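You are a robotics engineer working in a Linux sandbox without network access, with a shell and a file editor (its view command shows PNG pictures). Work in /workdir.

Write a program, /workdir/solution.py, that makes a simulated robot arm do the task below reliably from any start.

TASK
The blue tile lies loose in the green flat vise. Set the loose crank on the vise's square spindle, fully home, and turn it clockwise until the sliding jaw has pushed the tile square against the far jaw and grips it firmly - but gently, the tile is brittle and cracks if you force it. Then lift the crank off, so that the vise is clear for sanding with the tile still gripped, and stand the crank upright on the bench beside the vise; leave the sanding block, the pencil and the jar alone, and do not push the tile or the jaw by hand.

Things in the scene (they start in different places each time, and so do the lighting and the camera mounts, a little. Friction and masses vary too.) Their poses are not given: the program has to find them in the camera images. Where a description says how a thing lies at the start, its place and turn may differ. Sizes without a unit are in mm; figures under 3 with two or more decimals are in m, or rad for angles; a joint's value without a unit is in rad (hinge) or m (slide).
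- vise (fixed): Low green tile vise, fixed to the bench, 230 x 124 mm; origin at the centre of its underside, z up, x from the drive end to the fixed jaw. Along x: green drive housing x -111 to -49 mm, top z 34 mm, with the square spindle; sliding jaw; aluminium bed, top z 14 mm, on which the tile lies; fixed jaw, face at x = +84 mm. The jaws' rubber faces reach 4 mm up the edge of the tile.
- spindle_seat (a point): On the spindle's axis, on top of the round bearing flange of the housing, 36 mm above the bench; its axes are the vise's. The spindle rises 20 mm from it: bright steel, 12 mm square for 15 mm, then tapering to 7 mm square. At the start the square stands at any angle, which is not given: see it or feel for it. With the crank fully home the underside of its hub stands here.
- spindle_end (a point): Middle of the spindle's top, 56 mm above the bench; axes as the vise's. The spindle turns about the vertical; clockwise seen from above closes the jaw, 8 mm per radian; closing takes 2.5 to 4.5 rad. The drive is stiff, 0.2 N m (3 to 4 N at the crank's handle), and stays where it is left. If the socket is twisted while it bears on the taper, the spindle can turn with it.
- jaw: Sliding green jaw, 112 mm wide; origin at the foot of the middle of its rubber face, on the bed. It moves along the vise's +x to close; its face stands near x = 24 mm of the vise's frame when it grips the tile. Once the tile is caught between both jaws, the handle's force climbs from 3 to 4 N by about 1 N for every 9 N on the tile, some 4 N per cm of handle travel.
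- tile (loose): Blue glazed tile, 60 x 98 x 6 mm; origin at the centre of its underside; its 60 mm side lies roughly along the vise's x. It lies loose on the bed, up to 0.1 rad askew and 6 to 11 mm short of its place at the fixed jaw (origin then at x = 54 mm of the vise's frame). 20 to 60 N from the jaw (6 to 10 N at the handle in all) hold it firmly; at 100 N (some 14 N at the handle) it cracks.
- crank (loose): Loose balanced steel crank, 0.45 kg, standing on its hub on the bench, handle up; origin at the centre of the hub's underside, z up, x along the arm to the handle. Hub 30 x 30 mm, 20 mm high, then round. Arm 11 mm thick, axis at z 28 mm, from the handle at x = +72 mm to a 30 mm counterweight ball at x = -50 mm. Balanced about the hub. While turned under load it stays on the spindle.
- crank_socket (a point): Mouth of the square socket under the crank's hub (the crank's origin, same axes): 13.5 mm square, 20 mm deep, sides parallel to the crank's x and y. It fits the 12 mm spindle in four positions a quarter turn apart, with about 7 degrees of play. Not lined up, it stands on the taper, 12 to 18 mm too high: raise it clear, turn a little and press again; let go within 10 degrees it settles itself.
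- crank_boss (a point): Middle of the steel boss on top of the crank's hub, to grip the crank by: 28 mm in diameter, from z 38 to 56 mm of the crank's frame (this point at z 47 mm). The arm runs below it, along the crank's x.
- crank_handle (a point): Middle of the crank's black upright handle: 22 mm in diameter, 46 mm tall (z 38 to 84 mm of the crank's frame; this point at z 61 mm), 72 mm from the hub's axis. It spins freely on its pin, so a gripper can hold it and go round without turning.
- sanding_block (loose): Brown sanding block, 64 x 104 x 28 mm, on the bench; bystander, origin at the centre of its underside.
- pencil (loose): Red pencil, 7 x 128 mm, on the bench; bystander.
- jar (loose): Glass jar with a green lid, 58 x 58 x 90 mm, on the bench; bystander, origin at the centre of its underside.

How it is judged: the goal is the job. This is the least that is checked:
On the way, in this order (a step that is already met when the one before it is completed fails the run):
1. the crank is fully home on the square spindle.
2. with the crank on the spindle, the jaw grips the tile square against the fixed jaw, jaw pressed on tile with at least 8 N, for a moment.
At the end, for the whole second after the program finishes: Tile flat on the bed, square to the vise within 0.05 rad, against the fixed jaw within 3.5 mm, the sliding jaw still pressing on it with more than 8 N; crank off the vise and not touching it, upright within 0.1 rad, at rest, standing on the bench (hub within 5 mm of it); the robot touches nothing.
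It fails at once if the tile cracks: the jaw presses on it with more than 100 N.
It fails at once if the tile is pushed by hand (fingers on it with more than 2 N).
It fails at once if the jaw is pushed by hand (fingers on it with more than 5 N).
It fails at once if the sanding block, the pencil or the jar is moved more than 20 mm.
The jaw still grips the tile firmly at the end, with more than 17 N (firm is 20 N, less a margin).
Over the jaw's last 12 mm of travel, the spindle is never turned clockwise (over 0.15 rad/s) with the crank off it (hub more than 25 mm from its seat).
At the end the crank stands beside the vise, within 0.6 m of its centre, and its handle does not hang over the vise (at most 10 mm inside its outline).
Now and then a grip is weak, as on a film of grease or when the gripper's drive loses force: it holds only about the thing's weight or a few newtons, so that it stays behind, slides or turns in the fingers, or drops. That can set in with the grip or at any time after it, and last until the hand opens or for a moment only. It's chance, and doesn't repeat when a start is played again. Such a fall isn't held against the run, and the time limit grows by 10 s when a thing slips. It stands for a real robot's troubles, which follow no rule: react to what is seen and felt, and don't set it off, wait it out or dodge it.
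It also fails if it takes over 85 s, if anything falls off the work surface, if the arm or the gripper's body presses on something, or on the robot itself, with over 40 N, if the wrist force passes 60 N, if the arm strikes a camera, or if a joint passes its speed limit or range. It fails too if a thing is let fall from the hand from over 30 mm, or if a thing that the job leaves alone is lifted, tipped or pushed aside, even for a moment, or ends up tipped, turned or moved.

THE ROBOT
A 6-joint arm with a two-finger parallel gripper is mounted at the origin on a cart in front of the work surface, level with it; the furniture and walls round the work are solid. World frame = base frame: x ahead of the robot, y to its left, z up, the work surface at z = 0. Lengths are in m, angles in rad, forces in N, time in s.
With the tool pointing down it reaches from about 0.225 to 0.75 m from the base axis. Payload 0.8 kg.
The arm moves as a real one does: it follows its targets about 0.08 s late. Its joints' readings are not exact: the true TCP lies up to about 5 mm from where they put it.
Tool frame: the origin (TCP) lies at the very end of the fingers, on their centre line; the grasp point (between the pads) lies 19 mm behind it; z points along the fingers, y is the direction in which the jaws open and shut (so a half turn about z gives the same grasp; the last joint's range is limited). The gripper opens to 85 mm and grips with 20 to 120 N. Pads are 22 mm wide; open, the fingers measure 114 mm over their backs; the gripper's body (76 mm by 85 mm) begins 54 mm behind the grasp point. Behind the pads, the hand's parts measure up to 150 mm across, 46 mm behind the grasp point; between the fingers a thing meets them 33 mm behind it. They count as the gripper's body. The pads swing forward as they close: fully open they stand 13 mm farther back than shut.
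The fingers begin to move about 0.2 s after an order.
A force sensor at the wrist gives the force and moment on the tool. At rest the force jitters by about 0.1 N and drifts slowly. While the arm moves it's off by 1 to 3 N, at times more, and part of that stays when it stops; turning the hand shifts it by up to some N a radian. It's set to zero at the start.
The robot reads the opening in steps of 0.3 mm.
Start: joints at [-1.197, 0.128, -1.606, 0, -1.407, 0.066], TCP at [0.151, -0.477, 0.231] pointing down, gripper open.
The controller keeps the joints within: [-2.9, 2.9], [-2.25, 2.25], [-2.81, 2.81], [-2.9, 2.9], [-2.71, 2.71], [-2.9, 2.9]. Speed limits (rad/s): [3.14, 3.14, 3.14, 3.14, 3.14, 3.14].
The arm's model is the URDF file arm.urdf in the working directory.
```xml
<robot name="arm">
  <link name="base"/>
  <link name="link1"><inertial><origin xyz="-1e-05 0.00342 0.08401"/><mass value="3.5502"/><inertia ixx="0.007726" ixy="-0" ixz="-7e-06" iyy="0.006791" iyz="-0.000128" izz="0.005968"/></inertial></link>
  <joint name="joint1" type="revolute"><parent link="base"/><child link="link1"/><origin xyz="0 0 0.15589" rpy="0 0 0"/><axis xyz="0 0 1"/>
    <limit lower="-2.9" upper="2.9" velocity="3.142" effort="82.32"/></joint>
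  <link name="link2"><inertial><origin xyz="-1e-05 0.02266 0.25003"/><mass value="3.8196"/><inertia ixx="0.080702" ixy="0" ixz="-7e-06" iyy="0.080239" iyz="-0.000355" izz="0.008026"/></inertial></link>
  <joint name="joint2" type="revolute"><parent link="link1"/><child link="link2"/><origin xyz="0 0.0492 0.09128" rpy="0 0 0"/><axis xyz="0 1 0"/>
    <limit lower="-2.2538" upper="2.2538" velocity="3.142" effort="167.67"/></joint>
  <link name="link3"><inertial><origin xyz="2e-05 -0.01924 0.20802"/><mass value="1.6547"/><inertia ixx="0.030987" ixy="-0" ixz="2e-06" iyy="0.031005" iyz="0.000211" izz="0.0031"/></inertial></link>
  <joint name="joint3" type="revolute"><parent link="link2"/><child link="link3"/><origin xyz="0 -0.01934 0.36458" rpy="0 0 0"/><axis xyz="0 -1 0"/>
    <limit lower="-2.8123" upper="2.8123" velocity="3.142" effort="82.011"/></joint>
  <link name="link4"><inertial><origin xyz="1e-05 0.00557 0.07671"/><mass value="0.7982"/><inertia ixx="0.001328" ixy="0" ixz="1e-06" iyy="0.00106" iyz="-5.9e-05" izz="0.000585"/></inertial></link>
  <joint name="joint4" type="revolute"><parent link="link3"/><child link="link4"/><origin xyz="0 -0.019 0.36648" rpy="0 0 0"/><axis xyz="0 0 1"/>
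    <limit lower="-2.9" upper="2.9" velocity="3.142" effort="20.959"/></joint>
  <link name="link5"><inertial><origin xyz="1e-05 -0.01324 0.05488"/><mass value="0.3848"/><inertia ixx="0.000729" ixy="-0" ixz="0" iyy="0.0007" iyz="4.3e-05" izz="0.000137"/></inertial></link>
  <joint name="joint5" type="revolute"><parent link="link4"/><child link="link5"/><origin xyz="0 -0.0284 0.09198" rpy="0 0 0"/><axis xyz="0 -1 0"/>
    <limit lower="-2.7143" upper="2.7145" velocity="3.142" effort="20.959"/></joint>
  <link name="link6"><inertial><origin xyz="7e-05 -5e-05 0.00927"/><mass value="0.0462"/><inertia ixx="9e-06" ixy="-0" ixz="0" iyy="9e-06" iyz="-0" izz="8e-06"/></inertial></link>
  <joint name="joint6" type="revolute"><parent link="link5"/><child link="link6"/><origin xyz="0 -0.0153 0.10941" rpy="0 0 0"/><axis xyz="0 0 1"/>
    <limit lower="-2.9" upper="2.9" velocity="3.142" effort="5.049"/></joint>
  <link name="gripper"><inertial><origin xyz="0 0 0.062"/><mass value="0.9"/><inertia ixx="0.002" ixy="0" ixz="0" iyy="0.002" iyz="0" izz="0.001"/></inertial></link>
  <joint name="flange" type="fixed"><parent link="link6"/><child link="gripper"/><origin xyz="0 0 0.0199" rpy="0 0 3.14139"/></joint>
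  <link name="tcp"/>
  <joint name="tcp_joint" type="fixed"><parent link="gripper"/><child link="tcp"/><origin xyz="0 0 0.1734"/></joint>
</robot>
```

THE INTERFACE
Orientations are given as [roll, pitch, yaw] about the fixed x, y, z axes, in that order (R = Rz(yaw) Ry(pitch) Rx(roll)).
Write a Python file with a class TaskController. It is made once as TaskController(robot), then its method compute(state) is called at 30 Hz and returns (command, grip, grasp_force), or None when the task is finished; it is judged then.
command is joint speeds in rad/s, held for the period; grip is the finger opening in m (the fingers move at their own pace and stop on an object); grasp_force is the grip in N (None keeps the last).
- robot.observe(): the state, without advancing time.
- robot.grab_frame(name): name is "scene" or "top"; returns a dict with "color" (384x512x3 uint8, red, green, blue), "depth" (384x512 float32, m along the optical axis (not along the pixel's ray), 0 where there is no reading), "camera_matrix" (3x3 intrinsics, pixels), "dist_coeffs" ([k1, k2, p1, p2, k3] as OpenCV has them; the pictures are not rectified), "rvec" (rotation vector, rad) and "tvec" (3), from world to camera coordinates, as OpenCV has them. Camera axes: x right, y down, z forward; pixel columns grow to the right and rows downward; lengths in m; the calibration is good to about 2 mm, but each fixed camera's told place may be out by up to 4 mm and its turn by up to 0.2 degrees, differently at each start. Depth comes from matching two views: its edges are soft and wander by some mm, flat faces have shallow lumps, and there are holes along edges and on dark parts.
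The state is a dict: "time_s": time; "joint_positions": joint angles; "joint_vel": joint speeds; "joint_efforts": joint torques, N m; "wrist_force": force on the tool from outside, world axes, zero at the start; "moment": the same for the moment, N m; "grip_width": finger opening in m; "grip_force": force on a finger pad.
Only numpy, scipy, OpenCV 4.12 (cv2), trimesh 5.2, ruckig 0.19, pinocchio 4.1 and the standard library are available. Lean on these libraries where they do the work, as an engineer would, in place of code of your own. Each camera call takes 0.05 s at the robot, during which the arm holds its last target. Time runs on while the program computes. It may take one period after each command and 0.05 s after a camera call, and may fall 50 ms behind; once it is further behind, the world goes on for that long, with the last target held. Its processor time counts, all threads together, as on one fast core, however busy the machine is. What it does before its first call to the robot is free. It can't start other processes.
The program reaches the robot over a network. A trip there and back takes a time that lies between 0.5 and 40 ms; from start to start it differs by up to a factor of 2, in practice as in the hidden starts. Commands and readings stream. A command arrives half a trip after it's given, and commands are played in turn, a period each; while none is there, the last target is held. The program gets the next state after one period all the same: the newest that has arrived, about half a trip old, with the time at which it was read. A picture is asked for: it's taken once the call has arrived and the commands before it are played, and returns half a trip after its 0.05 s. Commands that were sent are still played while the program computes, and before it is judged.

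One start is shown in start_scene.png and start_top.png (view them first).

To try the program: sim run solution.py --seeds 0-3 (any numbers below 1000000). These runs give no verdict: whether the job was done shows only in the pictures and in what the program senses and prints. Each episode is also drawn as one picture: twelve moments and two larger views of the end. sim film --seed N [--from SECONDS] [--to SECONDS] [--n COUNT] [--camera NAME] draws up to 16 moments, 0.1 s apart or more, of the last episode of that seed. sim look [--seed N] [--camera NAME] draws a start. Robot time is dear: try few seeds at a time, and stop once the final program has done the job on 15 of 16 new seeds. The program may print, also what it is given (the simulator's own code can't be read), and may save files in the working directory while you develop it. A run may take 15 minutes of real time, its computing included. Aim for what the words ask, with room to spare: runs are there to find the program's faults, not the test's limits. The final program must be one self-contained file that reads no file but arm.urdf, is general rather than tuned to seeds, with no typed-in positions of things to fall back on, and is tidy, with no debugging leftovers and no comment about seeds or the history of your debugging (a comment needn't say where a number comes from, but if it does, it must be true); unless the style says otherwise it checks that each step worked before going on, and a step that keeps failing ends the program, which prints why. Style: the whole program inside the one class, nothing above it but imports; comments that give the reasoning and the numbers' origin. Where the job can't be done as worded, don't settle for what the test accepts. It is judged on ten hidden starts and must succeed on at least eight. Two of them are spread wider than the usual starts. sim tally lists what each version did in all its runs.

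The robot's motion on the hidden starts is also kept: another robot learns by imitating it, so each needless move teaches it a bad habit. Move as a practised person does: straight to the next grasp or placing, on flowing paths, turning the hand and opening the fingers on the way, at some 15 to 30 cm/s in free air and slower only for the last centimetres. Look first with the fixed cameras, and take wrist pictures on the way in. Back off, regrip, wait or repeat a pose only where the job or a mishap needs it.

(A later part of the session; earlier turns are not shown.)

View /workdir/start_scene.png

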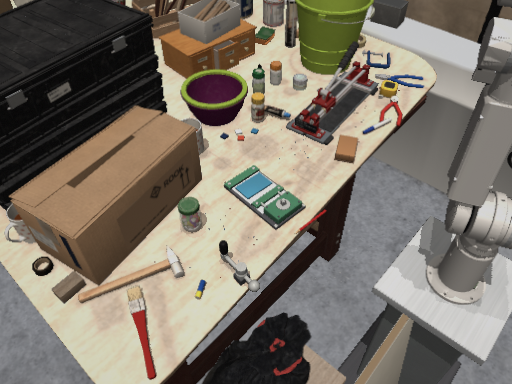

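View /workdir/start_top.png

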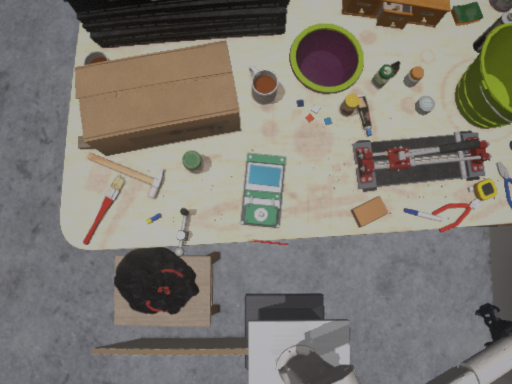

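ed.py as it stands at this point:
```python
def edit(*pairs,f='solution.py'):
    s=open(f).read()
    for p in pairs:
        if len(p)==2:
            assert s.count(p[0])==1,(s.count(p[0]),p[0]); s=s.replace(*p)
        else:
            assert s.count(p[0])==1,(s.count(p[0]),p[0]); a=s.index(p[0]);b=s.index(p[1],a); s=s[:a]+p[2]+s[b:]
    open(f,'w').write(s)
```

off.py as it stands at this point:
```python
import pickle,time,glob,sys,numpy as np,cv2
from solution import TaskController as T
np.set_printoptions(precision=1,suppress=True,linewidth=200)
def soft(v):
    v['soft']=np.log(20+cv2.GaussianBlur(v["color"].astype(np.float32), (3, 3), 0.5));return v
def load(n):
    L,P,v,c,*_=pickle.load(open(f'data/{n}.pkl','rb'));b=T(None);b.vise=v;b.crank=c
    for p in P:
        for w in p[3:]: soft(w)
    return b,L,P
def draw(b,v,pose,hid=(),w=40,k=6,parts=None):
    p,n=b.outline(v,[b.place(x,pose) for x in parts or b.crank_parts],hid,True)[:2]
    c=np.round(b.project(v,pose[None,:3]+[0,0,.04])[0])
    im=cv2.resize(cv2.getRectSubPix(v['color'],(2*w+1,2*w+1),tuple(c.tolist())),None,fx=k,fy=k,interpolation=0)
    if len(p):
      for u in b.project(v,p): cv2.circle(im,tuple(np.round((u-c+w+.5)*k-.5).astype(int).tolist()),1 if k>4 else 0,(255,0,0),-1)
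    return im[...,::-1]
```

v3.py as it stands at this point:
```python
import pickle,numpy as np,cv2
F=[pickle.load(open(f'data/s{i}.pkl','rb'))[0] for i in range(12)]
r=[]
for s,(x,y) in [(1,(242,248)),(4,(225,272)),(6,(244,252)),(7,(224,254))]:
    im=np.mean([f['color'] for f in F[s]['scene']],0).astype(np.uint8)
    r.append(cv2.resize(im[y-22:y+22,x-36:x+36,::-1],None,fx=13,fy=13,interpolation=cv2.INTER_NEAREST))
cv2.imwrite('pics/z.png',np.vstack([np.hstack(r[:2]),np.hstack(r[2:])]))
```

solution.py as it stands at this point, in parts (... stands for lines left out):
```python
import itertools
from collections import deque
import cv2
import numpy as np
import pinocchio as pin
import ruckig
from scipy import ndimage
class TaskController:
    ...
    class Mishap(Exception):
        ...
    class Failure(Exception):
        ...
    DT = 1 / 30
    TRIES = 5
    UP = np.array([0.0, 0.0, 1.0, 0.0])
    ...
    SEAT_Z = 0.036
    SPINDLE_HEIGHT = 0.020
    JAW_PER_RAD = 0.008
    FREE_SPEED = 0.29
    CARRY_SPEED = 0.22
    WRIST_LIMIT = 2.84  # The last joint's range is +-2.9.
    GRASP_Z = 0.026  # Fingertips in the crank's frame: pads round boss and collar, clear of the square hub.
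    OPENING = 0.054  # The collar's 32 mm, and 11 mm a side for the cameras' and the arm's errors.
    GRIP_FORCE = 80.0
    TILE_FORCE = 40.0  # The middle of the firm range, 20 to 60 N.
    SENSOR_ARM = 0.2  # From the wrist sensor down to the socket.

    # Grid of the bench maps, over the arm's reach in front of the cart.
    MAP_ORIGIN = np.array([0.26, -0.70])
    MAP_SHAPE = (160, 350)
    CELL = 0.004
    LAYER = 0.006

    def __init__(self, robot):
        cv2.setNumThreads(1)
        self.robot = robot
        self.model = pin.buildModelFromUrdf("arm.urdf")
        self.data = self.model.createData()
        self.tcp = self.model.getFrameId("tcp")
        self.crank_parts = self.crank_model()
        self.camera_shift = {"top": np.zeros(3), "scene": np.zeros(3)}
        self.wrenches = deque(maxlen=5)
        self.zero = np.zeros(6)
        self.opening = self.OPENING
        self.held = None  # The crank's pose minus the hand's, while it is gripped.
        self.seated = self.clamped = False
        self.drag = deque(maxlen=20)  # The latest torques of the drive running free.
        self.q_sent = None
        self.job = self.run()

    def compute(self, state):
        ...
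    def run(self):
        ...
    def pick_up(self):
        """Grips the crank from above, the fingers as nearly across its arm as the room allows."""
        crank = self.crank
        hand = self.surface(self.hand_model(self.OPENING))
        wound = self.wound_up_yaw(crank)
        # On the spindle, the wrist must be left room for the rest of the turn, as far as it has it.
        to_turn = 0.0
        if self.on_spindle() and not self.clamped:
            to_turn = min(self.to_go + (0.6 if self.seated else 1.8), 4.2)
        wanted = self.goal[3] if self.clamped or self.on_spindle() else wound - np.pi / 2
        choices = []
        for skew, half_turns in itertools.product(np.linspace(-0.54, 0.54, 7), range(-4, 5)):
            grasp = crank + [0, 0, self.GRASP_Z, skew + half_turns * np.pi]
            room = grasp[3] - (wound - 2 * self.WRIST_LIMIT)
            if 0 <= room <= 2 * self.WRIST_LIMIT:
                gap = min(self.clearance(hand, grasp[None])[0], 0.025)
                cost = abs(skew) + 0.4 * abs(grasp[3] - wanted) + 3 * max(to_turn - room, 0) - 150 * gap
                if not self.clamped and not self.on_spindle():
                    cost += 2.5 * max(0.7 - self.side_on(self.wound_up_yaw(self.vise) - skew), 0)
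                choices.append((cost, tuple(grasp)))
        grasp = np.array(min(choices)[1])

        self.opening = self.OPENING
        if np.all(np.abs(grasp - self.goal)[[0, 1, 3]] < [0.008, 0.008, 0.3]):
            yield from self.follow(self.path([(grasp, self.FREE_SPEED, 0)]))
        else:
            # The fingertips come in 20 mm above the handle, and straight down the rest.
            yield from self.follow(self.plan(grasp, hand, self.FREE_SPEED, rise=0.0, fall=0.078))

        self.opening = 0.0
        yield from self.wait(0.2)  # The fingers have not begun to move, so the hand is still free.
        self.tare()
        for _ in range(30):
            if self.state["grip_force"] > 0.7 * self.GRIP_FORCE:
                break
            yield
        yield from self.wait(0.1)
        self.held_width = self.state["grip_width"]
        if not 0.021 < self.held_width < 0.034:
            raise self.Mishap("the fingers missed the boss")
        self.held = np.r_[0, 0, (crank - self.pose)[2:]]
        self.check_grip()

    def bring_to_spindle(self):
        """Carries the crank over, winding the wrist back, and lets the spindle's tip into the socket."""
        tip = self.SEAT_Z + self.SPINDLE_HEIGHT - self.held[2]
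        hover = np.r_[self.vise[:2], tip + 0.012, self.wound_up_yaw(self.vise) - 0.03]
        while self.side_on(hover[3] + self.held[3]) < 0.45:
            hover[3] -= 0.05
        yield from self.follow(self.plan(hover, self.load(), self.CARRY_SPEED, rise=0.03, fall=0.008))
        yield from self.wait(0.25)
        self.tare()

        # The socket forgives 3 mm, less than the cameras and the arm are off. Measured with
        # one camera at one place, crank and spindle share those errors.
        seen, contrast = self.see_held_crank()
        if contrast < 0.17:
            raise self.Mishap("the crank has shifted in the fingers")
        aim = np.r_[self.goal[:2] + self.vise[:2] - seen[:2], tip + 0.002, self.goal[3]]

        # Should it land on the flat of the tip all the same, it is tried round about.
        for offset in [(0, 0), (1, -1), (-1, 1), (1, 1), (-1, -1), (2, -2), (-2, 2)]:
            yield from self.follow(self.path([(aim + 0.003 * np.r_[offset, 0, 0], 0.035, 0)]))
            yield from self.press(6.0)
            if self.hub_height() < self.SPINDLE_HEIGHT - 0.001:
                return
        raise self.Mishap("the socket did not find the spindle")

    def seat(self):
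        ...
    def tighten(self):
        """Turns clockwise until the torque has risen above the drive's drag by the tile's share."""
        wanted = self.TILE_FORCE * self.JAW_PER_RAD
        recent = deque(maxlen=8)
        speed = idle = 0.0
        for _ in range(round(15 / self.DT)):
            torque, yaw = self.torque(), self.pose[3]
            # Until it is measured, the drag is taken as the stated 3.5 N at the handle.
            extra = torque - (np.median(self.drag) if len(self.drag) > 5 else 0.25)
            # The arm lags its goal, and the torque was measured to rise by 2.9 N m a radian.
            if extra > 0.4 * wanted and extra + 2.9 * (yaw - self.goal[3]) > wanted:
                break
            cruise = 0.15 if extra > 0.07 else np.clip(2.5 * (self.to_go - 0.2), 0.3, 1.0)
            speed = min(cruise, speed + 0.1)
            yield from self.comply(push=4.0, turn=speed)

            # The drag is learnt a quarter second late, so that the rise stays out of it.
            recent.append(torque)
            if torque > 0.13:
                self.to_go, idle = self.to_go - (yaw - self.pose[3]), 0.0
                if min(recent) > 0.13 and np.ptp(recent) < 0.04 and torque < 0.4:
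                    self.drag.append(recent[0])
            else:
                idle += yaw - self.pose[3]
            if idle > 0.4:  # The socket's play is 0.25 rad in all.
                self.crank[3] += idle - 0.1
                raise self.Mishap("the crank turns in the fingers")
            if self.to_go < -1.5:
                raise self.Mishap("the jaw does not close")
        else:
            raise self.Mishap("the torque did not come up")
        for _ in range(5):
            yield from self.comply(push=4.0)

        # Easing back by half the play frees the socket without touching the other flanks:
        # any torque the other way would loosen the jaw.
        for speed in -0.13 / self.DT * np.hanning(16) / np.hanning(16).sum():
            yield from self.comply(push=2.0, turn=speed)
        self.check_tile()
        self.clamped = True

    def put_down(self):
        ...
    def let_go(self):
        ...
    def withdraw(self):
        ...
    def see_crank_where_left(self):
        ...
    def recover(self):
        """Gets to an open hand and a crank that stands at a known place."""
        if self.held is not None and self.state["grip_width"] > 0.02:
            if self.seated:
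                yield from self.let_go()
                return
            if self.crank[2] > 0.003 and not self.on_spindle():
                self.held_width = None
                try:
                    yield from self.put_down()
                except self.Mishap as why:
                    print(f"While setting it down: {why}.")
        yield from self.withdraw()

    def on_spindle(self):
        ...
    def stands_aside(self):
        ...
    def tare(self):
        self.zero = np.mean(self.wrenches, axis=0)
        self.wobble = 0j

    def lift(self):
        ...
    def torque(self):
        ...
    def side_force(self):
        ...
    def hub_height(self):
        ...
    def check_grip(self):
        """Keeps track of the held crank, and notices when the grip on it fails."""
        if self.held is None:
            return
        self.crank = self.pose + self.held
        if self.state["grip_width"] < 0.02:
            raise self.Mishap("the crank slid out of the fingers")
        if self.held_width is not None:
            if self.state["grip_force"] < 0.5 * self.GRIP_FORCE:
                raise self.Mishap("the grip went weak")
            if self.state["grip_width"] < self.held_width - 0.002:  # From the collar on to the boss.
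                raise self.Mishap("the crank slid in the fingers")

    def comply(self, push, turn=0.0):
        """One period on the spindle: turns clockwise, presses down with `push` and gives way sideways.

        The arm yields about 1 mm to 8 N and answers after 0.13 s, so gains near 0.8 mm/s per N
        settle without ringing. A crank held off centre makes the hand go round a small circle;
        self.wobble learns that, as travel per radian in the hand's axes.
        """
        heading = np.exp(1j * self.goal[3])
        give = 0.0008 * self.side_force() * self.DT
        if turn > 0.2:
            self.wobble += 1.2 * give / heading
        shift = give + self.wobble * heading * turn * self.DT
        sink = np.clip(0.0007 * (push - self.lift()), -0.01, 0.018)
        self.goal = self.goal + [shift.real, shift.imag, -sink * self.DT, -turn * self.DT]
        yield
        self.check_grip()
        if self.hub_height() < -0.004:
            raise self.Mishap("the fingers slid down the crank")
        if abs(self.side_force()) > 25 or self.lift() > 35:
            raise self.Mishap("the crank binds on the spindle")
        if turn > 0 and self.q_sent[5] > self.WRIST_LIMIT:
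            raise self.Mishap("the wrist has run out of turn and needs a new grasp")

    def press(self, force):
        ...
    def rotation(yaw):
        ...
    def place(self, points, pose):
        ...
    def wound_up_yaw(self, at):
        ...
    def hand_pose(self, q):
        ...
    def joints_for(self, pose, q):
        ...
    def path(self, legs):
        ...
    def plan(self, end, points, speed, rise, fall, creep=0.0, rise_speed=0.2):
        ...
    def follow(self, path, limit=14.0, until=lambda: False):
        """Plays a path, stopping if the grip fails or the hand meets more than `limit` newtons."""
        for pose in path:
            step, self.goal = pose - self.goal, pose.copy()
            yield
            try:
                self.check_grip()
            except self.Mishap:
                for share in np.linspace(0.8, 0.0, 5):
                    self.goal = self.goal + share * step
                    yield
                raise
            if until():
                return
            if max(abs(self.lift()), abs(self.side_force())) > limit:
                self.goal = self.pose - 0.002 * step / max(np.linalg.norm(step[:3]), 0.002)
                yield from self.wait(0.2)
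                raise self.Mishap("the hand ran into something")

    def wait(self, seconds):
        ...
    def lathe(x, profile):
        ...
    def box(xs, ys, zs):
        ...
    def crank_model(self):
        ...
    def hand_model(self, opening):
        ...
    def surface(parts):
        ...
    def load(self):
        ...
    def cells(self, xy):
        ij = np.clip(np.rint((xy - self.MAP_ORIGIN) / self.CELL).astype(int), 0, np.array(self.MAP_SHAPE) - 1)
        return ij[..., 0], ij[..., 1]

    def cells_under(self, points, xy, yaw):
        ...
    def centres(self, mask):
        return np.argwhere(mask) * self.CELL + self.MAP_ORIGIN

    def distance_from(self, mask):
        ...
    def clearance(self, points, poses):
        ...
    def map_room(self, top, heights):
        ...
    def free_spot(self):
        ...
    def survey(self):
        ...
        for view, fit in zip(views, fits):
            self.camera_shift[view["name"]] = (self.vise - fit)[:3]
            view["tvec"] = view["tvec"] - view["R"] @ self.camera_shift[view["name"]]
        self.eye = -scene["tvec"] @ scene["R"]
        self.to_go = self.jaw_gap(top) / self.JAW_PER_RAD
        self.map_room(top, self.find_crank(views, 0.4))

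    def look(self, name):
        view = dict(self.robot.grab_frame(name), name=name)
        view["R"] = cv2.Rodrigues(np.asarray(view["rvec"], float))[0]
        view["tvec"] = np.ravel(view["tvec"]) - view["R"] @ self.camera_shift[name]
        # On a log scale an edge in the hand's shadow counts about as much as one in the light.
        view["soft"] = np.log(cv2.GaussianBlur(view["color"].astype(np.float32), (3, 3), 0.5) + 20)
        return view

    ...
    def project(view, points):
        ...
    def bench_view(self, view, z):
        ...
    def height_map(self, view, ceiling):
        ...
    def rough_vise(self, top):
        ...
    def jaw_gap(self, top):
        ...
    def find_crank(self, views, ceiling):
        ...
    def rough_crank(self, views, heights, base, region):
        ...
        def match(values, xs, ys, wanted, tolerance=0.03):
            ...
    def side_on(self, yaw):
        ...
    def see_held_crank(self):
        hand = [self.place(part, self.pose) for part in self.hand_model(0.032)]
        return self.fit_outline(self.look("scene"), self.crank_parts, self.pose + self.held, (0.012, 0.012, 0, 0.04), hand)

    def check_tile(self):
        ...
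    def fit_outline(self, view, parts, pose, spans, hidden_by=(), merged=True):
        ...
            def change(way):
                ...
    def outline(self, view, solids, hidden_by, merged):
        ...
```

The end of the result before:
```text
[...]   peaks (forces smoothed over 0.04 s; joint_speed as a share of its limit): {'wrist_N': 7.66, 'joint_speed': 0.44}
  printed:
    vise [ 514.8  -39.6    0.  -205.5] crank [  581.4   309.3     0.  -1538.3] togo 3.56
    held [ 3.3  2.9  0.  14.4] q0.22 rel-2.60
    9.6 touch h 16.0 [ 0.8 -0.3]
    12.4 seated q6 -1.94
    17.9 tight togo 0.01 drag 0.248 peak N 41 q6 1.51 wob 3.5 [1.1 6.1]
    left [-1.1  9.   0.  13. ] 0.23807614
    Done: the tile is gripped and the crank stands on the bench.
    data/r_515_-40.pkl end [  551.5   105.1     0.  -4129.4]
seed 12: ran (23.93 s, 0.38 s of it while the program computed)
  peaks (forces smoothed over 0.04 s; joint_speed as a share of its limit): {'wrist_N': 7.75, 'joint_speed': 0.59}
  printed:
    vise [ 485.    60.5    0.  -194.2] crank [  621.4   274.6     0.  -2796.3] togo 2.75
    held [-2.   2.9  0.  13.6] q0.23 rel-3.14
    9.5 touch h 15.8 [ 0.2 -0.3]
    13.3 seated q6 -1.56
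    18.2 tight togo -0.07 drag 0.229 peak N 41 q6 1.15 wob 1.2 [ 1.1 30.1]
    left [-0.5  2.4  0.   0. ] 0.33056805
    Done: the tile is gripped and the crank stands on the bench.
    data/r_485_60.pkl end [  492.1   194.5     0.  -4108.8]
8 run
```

```bash
cd /workdir; python - <<'E'
from ed import edit
edit(
('''        for skew, half_turns in itertools.product(np.linspace(-0.54, 0.54, 7), range(-4, 5)):
            grasp = crank + [0, 0, self.GRASP_Z, skew + half_turns * np.pi]
''','''        for (z, skew), half_turns in itertools.product(grips, range(-4, 5)):
            grasp = crank + [0, 0, z, skew + half_turns * np.pi]
'''),
('''        choices = []
''','''        # Round boss and collar, the fingertips leave the crank's arm 0.45 rad either way.
        # On the boss alone they pass over it, which helps beside a tall neighbour.
        grips = [*((0.026, skew) for skew in np.linspace(-0.45, 0.45, 7)),
                 *((0.041, skew) for skew in np.linspace(-0.9, 0.9, 7))]
        choices = []
'''),
('''grasp[None])[0], 0.025)
                cost = abs(skew) + 0.4 * abs(grasp[3] - wanted) + 3 * max(to_turn - room, 0) - 150 * gap''','''grasp[None])[0], 0.018)
                cost = abs(skew) + 40 * z + 0.4 * abs(grasp[3] - wanted) + 3 * max(to_turn - room, 0) - 300 * gap'''),
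('    GRASP_Z =','    OPENING',''),
('''        self.wobble = 0j
''','''        self.drag.clear()
'''),
('''        settle without ringing. A crank held''','''        sink = np.clip''','''        settle without ringing. A crank held off centre makes the hand go round a small circle,
        and giving way while turning tells by how much.
        """
        across = 1j * np.exp(1j * self.goal[3])
        give = 0.0008 * self.side_force() * self.DT
        if turn > 0.2:
            self.held[0] = np.clip(self.held[0] + 1.2 * (give / across).real, -0.011, 0.011)
        shift = give + self.held[0] * across * turn * self.DT
'''),
('''        self.crank = self.pose + self.held
''','''        self.crank = np.r_[self.place(self.held[:3], self.pose), self.pose[3] + self.held[3]]
'''),
("self.crank_parts, self.pose + self.held, (0.012, 0.012, 0, 0.04)","self.crank_parts, self.crank, (0.012, 0.012, 0, 0.06)"),
("# The crank's pose minus the hand's, while","# The crank's pose in the hand's frame, while"),
('''        aim = np.r_[self.goal[:2] + self.vise[:2] - seen[:2], tip + 0.002, self.goal[3]]
''','''        self.held[3] += seen[3] - self.crank[3]
        self.shift_seen_world(self.crank - seen)
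        aim = np.r_[self.goal[:2] + self.vise[:2] - self.crank[:2], tip + 0.002, self.goal[3]]
'''),
('''    def look(self, name):''','''    def shift_seen_world(self, by):
        """Moves all that the cameras say sideways, to agree with the arm."""
        by = by * [1, 1, 0, 0]
        self.vise, self.map_origin = self.vise + by, self.map_origin + by[:2]
        self.camera_shift = {name: shift + by[:3] for name, shift in self.camera_shift.items()}

    def look(self, name):'''),
("    MAP_ORIGIN = np.array([0.26, -0.70])","    MAP_CORNER = (0.26, -0.70)"),
('''        self.wrenches = deque''','''        self.map_origin = np.array(self.MAP_CORNER)
        self.wrenches = deque'''),
('''            if torque > 0.13:
''','''            if extra > -0.11:
'''),
("if min(recent) > 0.13 and np.ptp(recent) < 0.04 and torque < 0.4:","if len(recent) == recent.maxlen and np.ptp(recent) < 0.04 and extra < 0.1:"),
("self.drag = deque(maxlen=20)","self.drag = deque(maxlen=15)"),
("abs(self.side_force()) > 25 or self.lift() > 35","abs(self.side_force()) > 35 or self.lift() > 35"),
('''        self.held = np.r_[0, 0, (crank - self.pose)[2:]]
        self.check_grip()
''','''        self.held = np.r_[0, 0, (crank - self.pose)[2:]]
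        self.zero[2] -= 0.45 * 9.81  # From here on, no force means that the crank hangs in the hand.
        self.check_grip()
        if self.on_spindle():  # There the fingers cannot centre it, so the hand gives way.
            for _ in range(12):
                yield from self.comply(push=4.0)
'''),
('''            if max(abs(self.lift()), abs(self.side_force())) > limit:''','''            against = -self.lift() if step[2] > 0 else self.lift()
            if max(against, abs(self.side_force())) > limit:'''),
('''            if self.seated:
                yield from self.let_go()''','''            if self.seated:
                self.shift_seen_world(self.crank - self.vise)
                self.crank[2] = self.SEAT_Z
                yield from self.let_go()'''),
)
s=open('solution.py').read().replace('self.MAP_ORIGIN','self.map_origin');open('solution.py','w').write(s)
edit(("abs(s.wobble)*1e3","s.held[0]*1e3 if s.held is not None else 0"),("(r[0]-s.pose-s.held)","(r[0]-s.crank)"),("if a=='': print(","if a=='': s.v0=s.vise.copy(); print("),("tuple(np.round(s.vise[:2]*200)*5)","tuple(np.round(getattr(s,'v0',np.zeros(2))[:2]*200)*5)"),("'data/r_%d","'data/'+s.PRE+'_%d"),("    def tag(s)","    PRE='r'\n    def tag(s)"),("'rel%.2f'%s.held[3]","'rel%.2f z%.3f'%(s.held[3],s.held[2])"),f='wrap.txt')
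E
cat > inj_drop.txt <<'E'

_Log = TaskController
class TaskController(_Log):
    PRE='d'; t0=None
    def inject(s,state,out):
        rng=np.random.default_rng(int(s.v0[0]*200)) if hasattr(s,'v0') else None
        if rng is not None and s.t0 is None and s.last.startswith('bring'):
            d=np.linalg.norm(s.pose[:2]-s.vise[:2])
            if d<rng.uniform(.03,.27):
                s.t0=state['time_s']
        if s.t0 is not None and state['time_s']<s.t0+.3: return out[0],.034,out[2]
        return out
    def recover(s):
        print('recover at',s.crank*1e3); yield from super().recover()
        raise s.Failure('test over')
E
cat solution.py wrap.txt inj_drop.txt > dev_drop.py; sim run dev_drop.py --seeds 13-20 | grep -v "drawn\|peaks\|printed"
cat > t7.py <<'E'
from off import *
r=[]
for f in sorted(glob.glob('data/d_*.pkl')):
    b,L,P=load(f[5:-4]);t=[l for l in L if l['tag'].startswith('recov')][0]['pose'];print(f,len(P))
    r.append(np.vstack([cv2.resize(cv2.getRectSubPix(p[3]['color'],(101,81),tuple(np.round(b.project(p[3],np.array([[*t[:2],.02]]))[0]).tolist())),None,fx=5,fy=5,interpolation=0) for p in P[-2:]])[...,::-1])
cv2.imwrite('pics/z.png',np.vstack([np.hstack(r[:4]),np.hstack(r[4:8])]))
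E
python t7.py
```

View /workdir/pics/z.png

```text
seed 13: ran (9.79 s, 0.32 s of it while the program computed)
    vise [ 573.4  106.5    0.  -143.9] crank [459.4 330.8   0.  466.6] togo 2.88
    At 6.4 s: the grip went weak.
    recover at [ 502.7  246.2   46.9 1420.4]
    While setting it down: the crank slid out of the fingers.
    left [-10.7  10.1   0.   73. ] 0.30354494
    Stopped: test over.
    data/d_575_105.pkl end [ 505.   233.6    0.  1735.1]
seed 14: ran (12.53 s, 0.43 s of it while the program computed)
    vise [512.  113.6   0.  224.4] crank [  609.    299.6     0.  -2777.2] togo 3.44
    At 7.3 s: the grip went weak.
    recover at [ 525.4  139.    71.3 -461.5]
    While setting it down: the crank slid out of the fingers.
    left [-16.7  -1.9   0.   80.1] 0.072894745
    Stopped: the crank is not to be seen standing upright.
    data/d_510_115.pkl end [ 517.8  121.3   76.8 -231. ]
seed 15: ran (8.39 s, 0.39 s of it while the program computed)
    vise [ 524.2  178.6    0.  -270.6] crank [ 557.2  309.1    0.  1925.4] togo 3.44
    At 5.6 s: the grip went weak.
    recover at [ 556.2  308.3    2.3 1925.3]
    left [ 0.  -0.6  0.  -6.1] 0.32520598
    Stopped: test over.
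    data/d_525_180.pkl end [ 556.2  307.7    0.  1919.2]
seed 16: ran (8.39 s, 0.42 s of it while the program computed)
    vise [467.1 116.2   0.  -94.4] crank [578.  291.6   0.  213.8] togo 4.06
    At 5.6 s: the grip went weak.
    recover at [577.1 290.6   2.5 213.5]
    left [-1.1  4.7  0.   2. ] 0.3298471
    Stopped: test over.
    data/d_465_115.pkl end [576.  295.3   0.  215.4]
seed 17: ran (10.06 s, 0.33 s of it while the program computed)
    vise [ 531.2   30.6    0.  -176.6] crank [  513.2   370.      0.  -2976.6] togo 3.38
    At 6.7 s: the grip went weak.
    recover at [  520.7   232.2    48.5 -3095.1]
    While setting it down: the crank slid out of the fingers.
    left [ 3. 12.  0. 85.] 0.27949566
    Stopped: test over.
    data/d_530_30.pkl end [  526.5   211.8     0.  -3038.1]
seed 18: ran (12.02 s, 0.47 s of it while the program computed)
    vise [ 577.8   96.1    0.  -253. ] crank [ 453.   343.9    0.  1709.5] togo 3.56
    At 6.7 s: the grip went weak.
    recover at [ 513.   225.1   75.7 2315.4]
    While setting it down: the crank slid out of the fingers.
    left [-17.8 -12.8   0.  161. ] 0.099702835
    Stopped: test over.
    data/d_580_95.pkl end [  535.2   199.4     0.  -3116.5]
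seed 19: ran (11.88 s, 0.43 s of it while the program computed)
    vise [ 470.7   47.7    0.  -256.2] crank [ 526.  285.    0. -289.] togo 3.75
    At 6.8 s: the grip went weak.
    recover at [ 478.    76.8   70.8 -239.9]
    While setting it down: the crank slid out of the fingers.
    left [ 11.4 -12.5   0.  183. ] 0.14919977
    Stopped: test over.
    data/d_470_50.pkl end [ 482.    82.2   35.  -466.3]
seed 20: ran (13.4 s, 0.47 s of it while the program computed)
    vise [584.4 105.1   0.   12.5] crank [  419.6   335.6     0.  -1941.6] togo 3.12
    At 8.0 s: the grip went weak.
    recover at [ 576.5  116.1   76.8 -248.4]
    While setting it down: the crank slid out of the fingers.
    left [ 13.1 -17.8   0.  -68. ] 0.09530749
    Stopped: the crank is not to be seen standing upright.
    data/d_585_105.pkl end [ 585.8  105.    77.6 -151.3]
8 run
data/d_465_115.pkl 3
data/d_470_50.pkl 5
data/d_510_115.pkl 5
data/d_525_180.pkl 3
data/d_530_30.pkl 3
data/d_575_105.pkl 3
data/d_580_95.pkl 5
data/d_585_105.pkl 5
```

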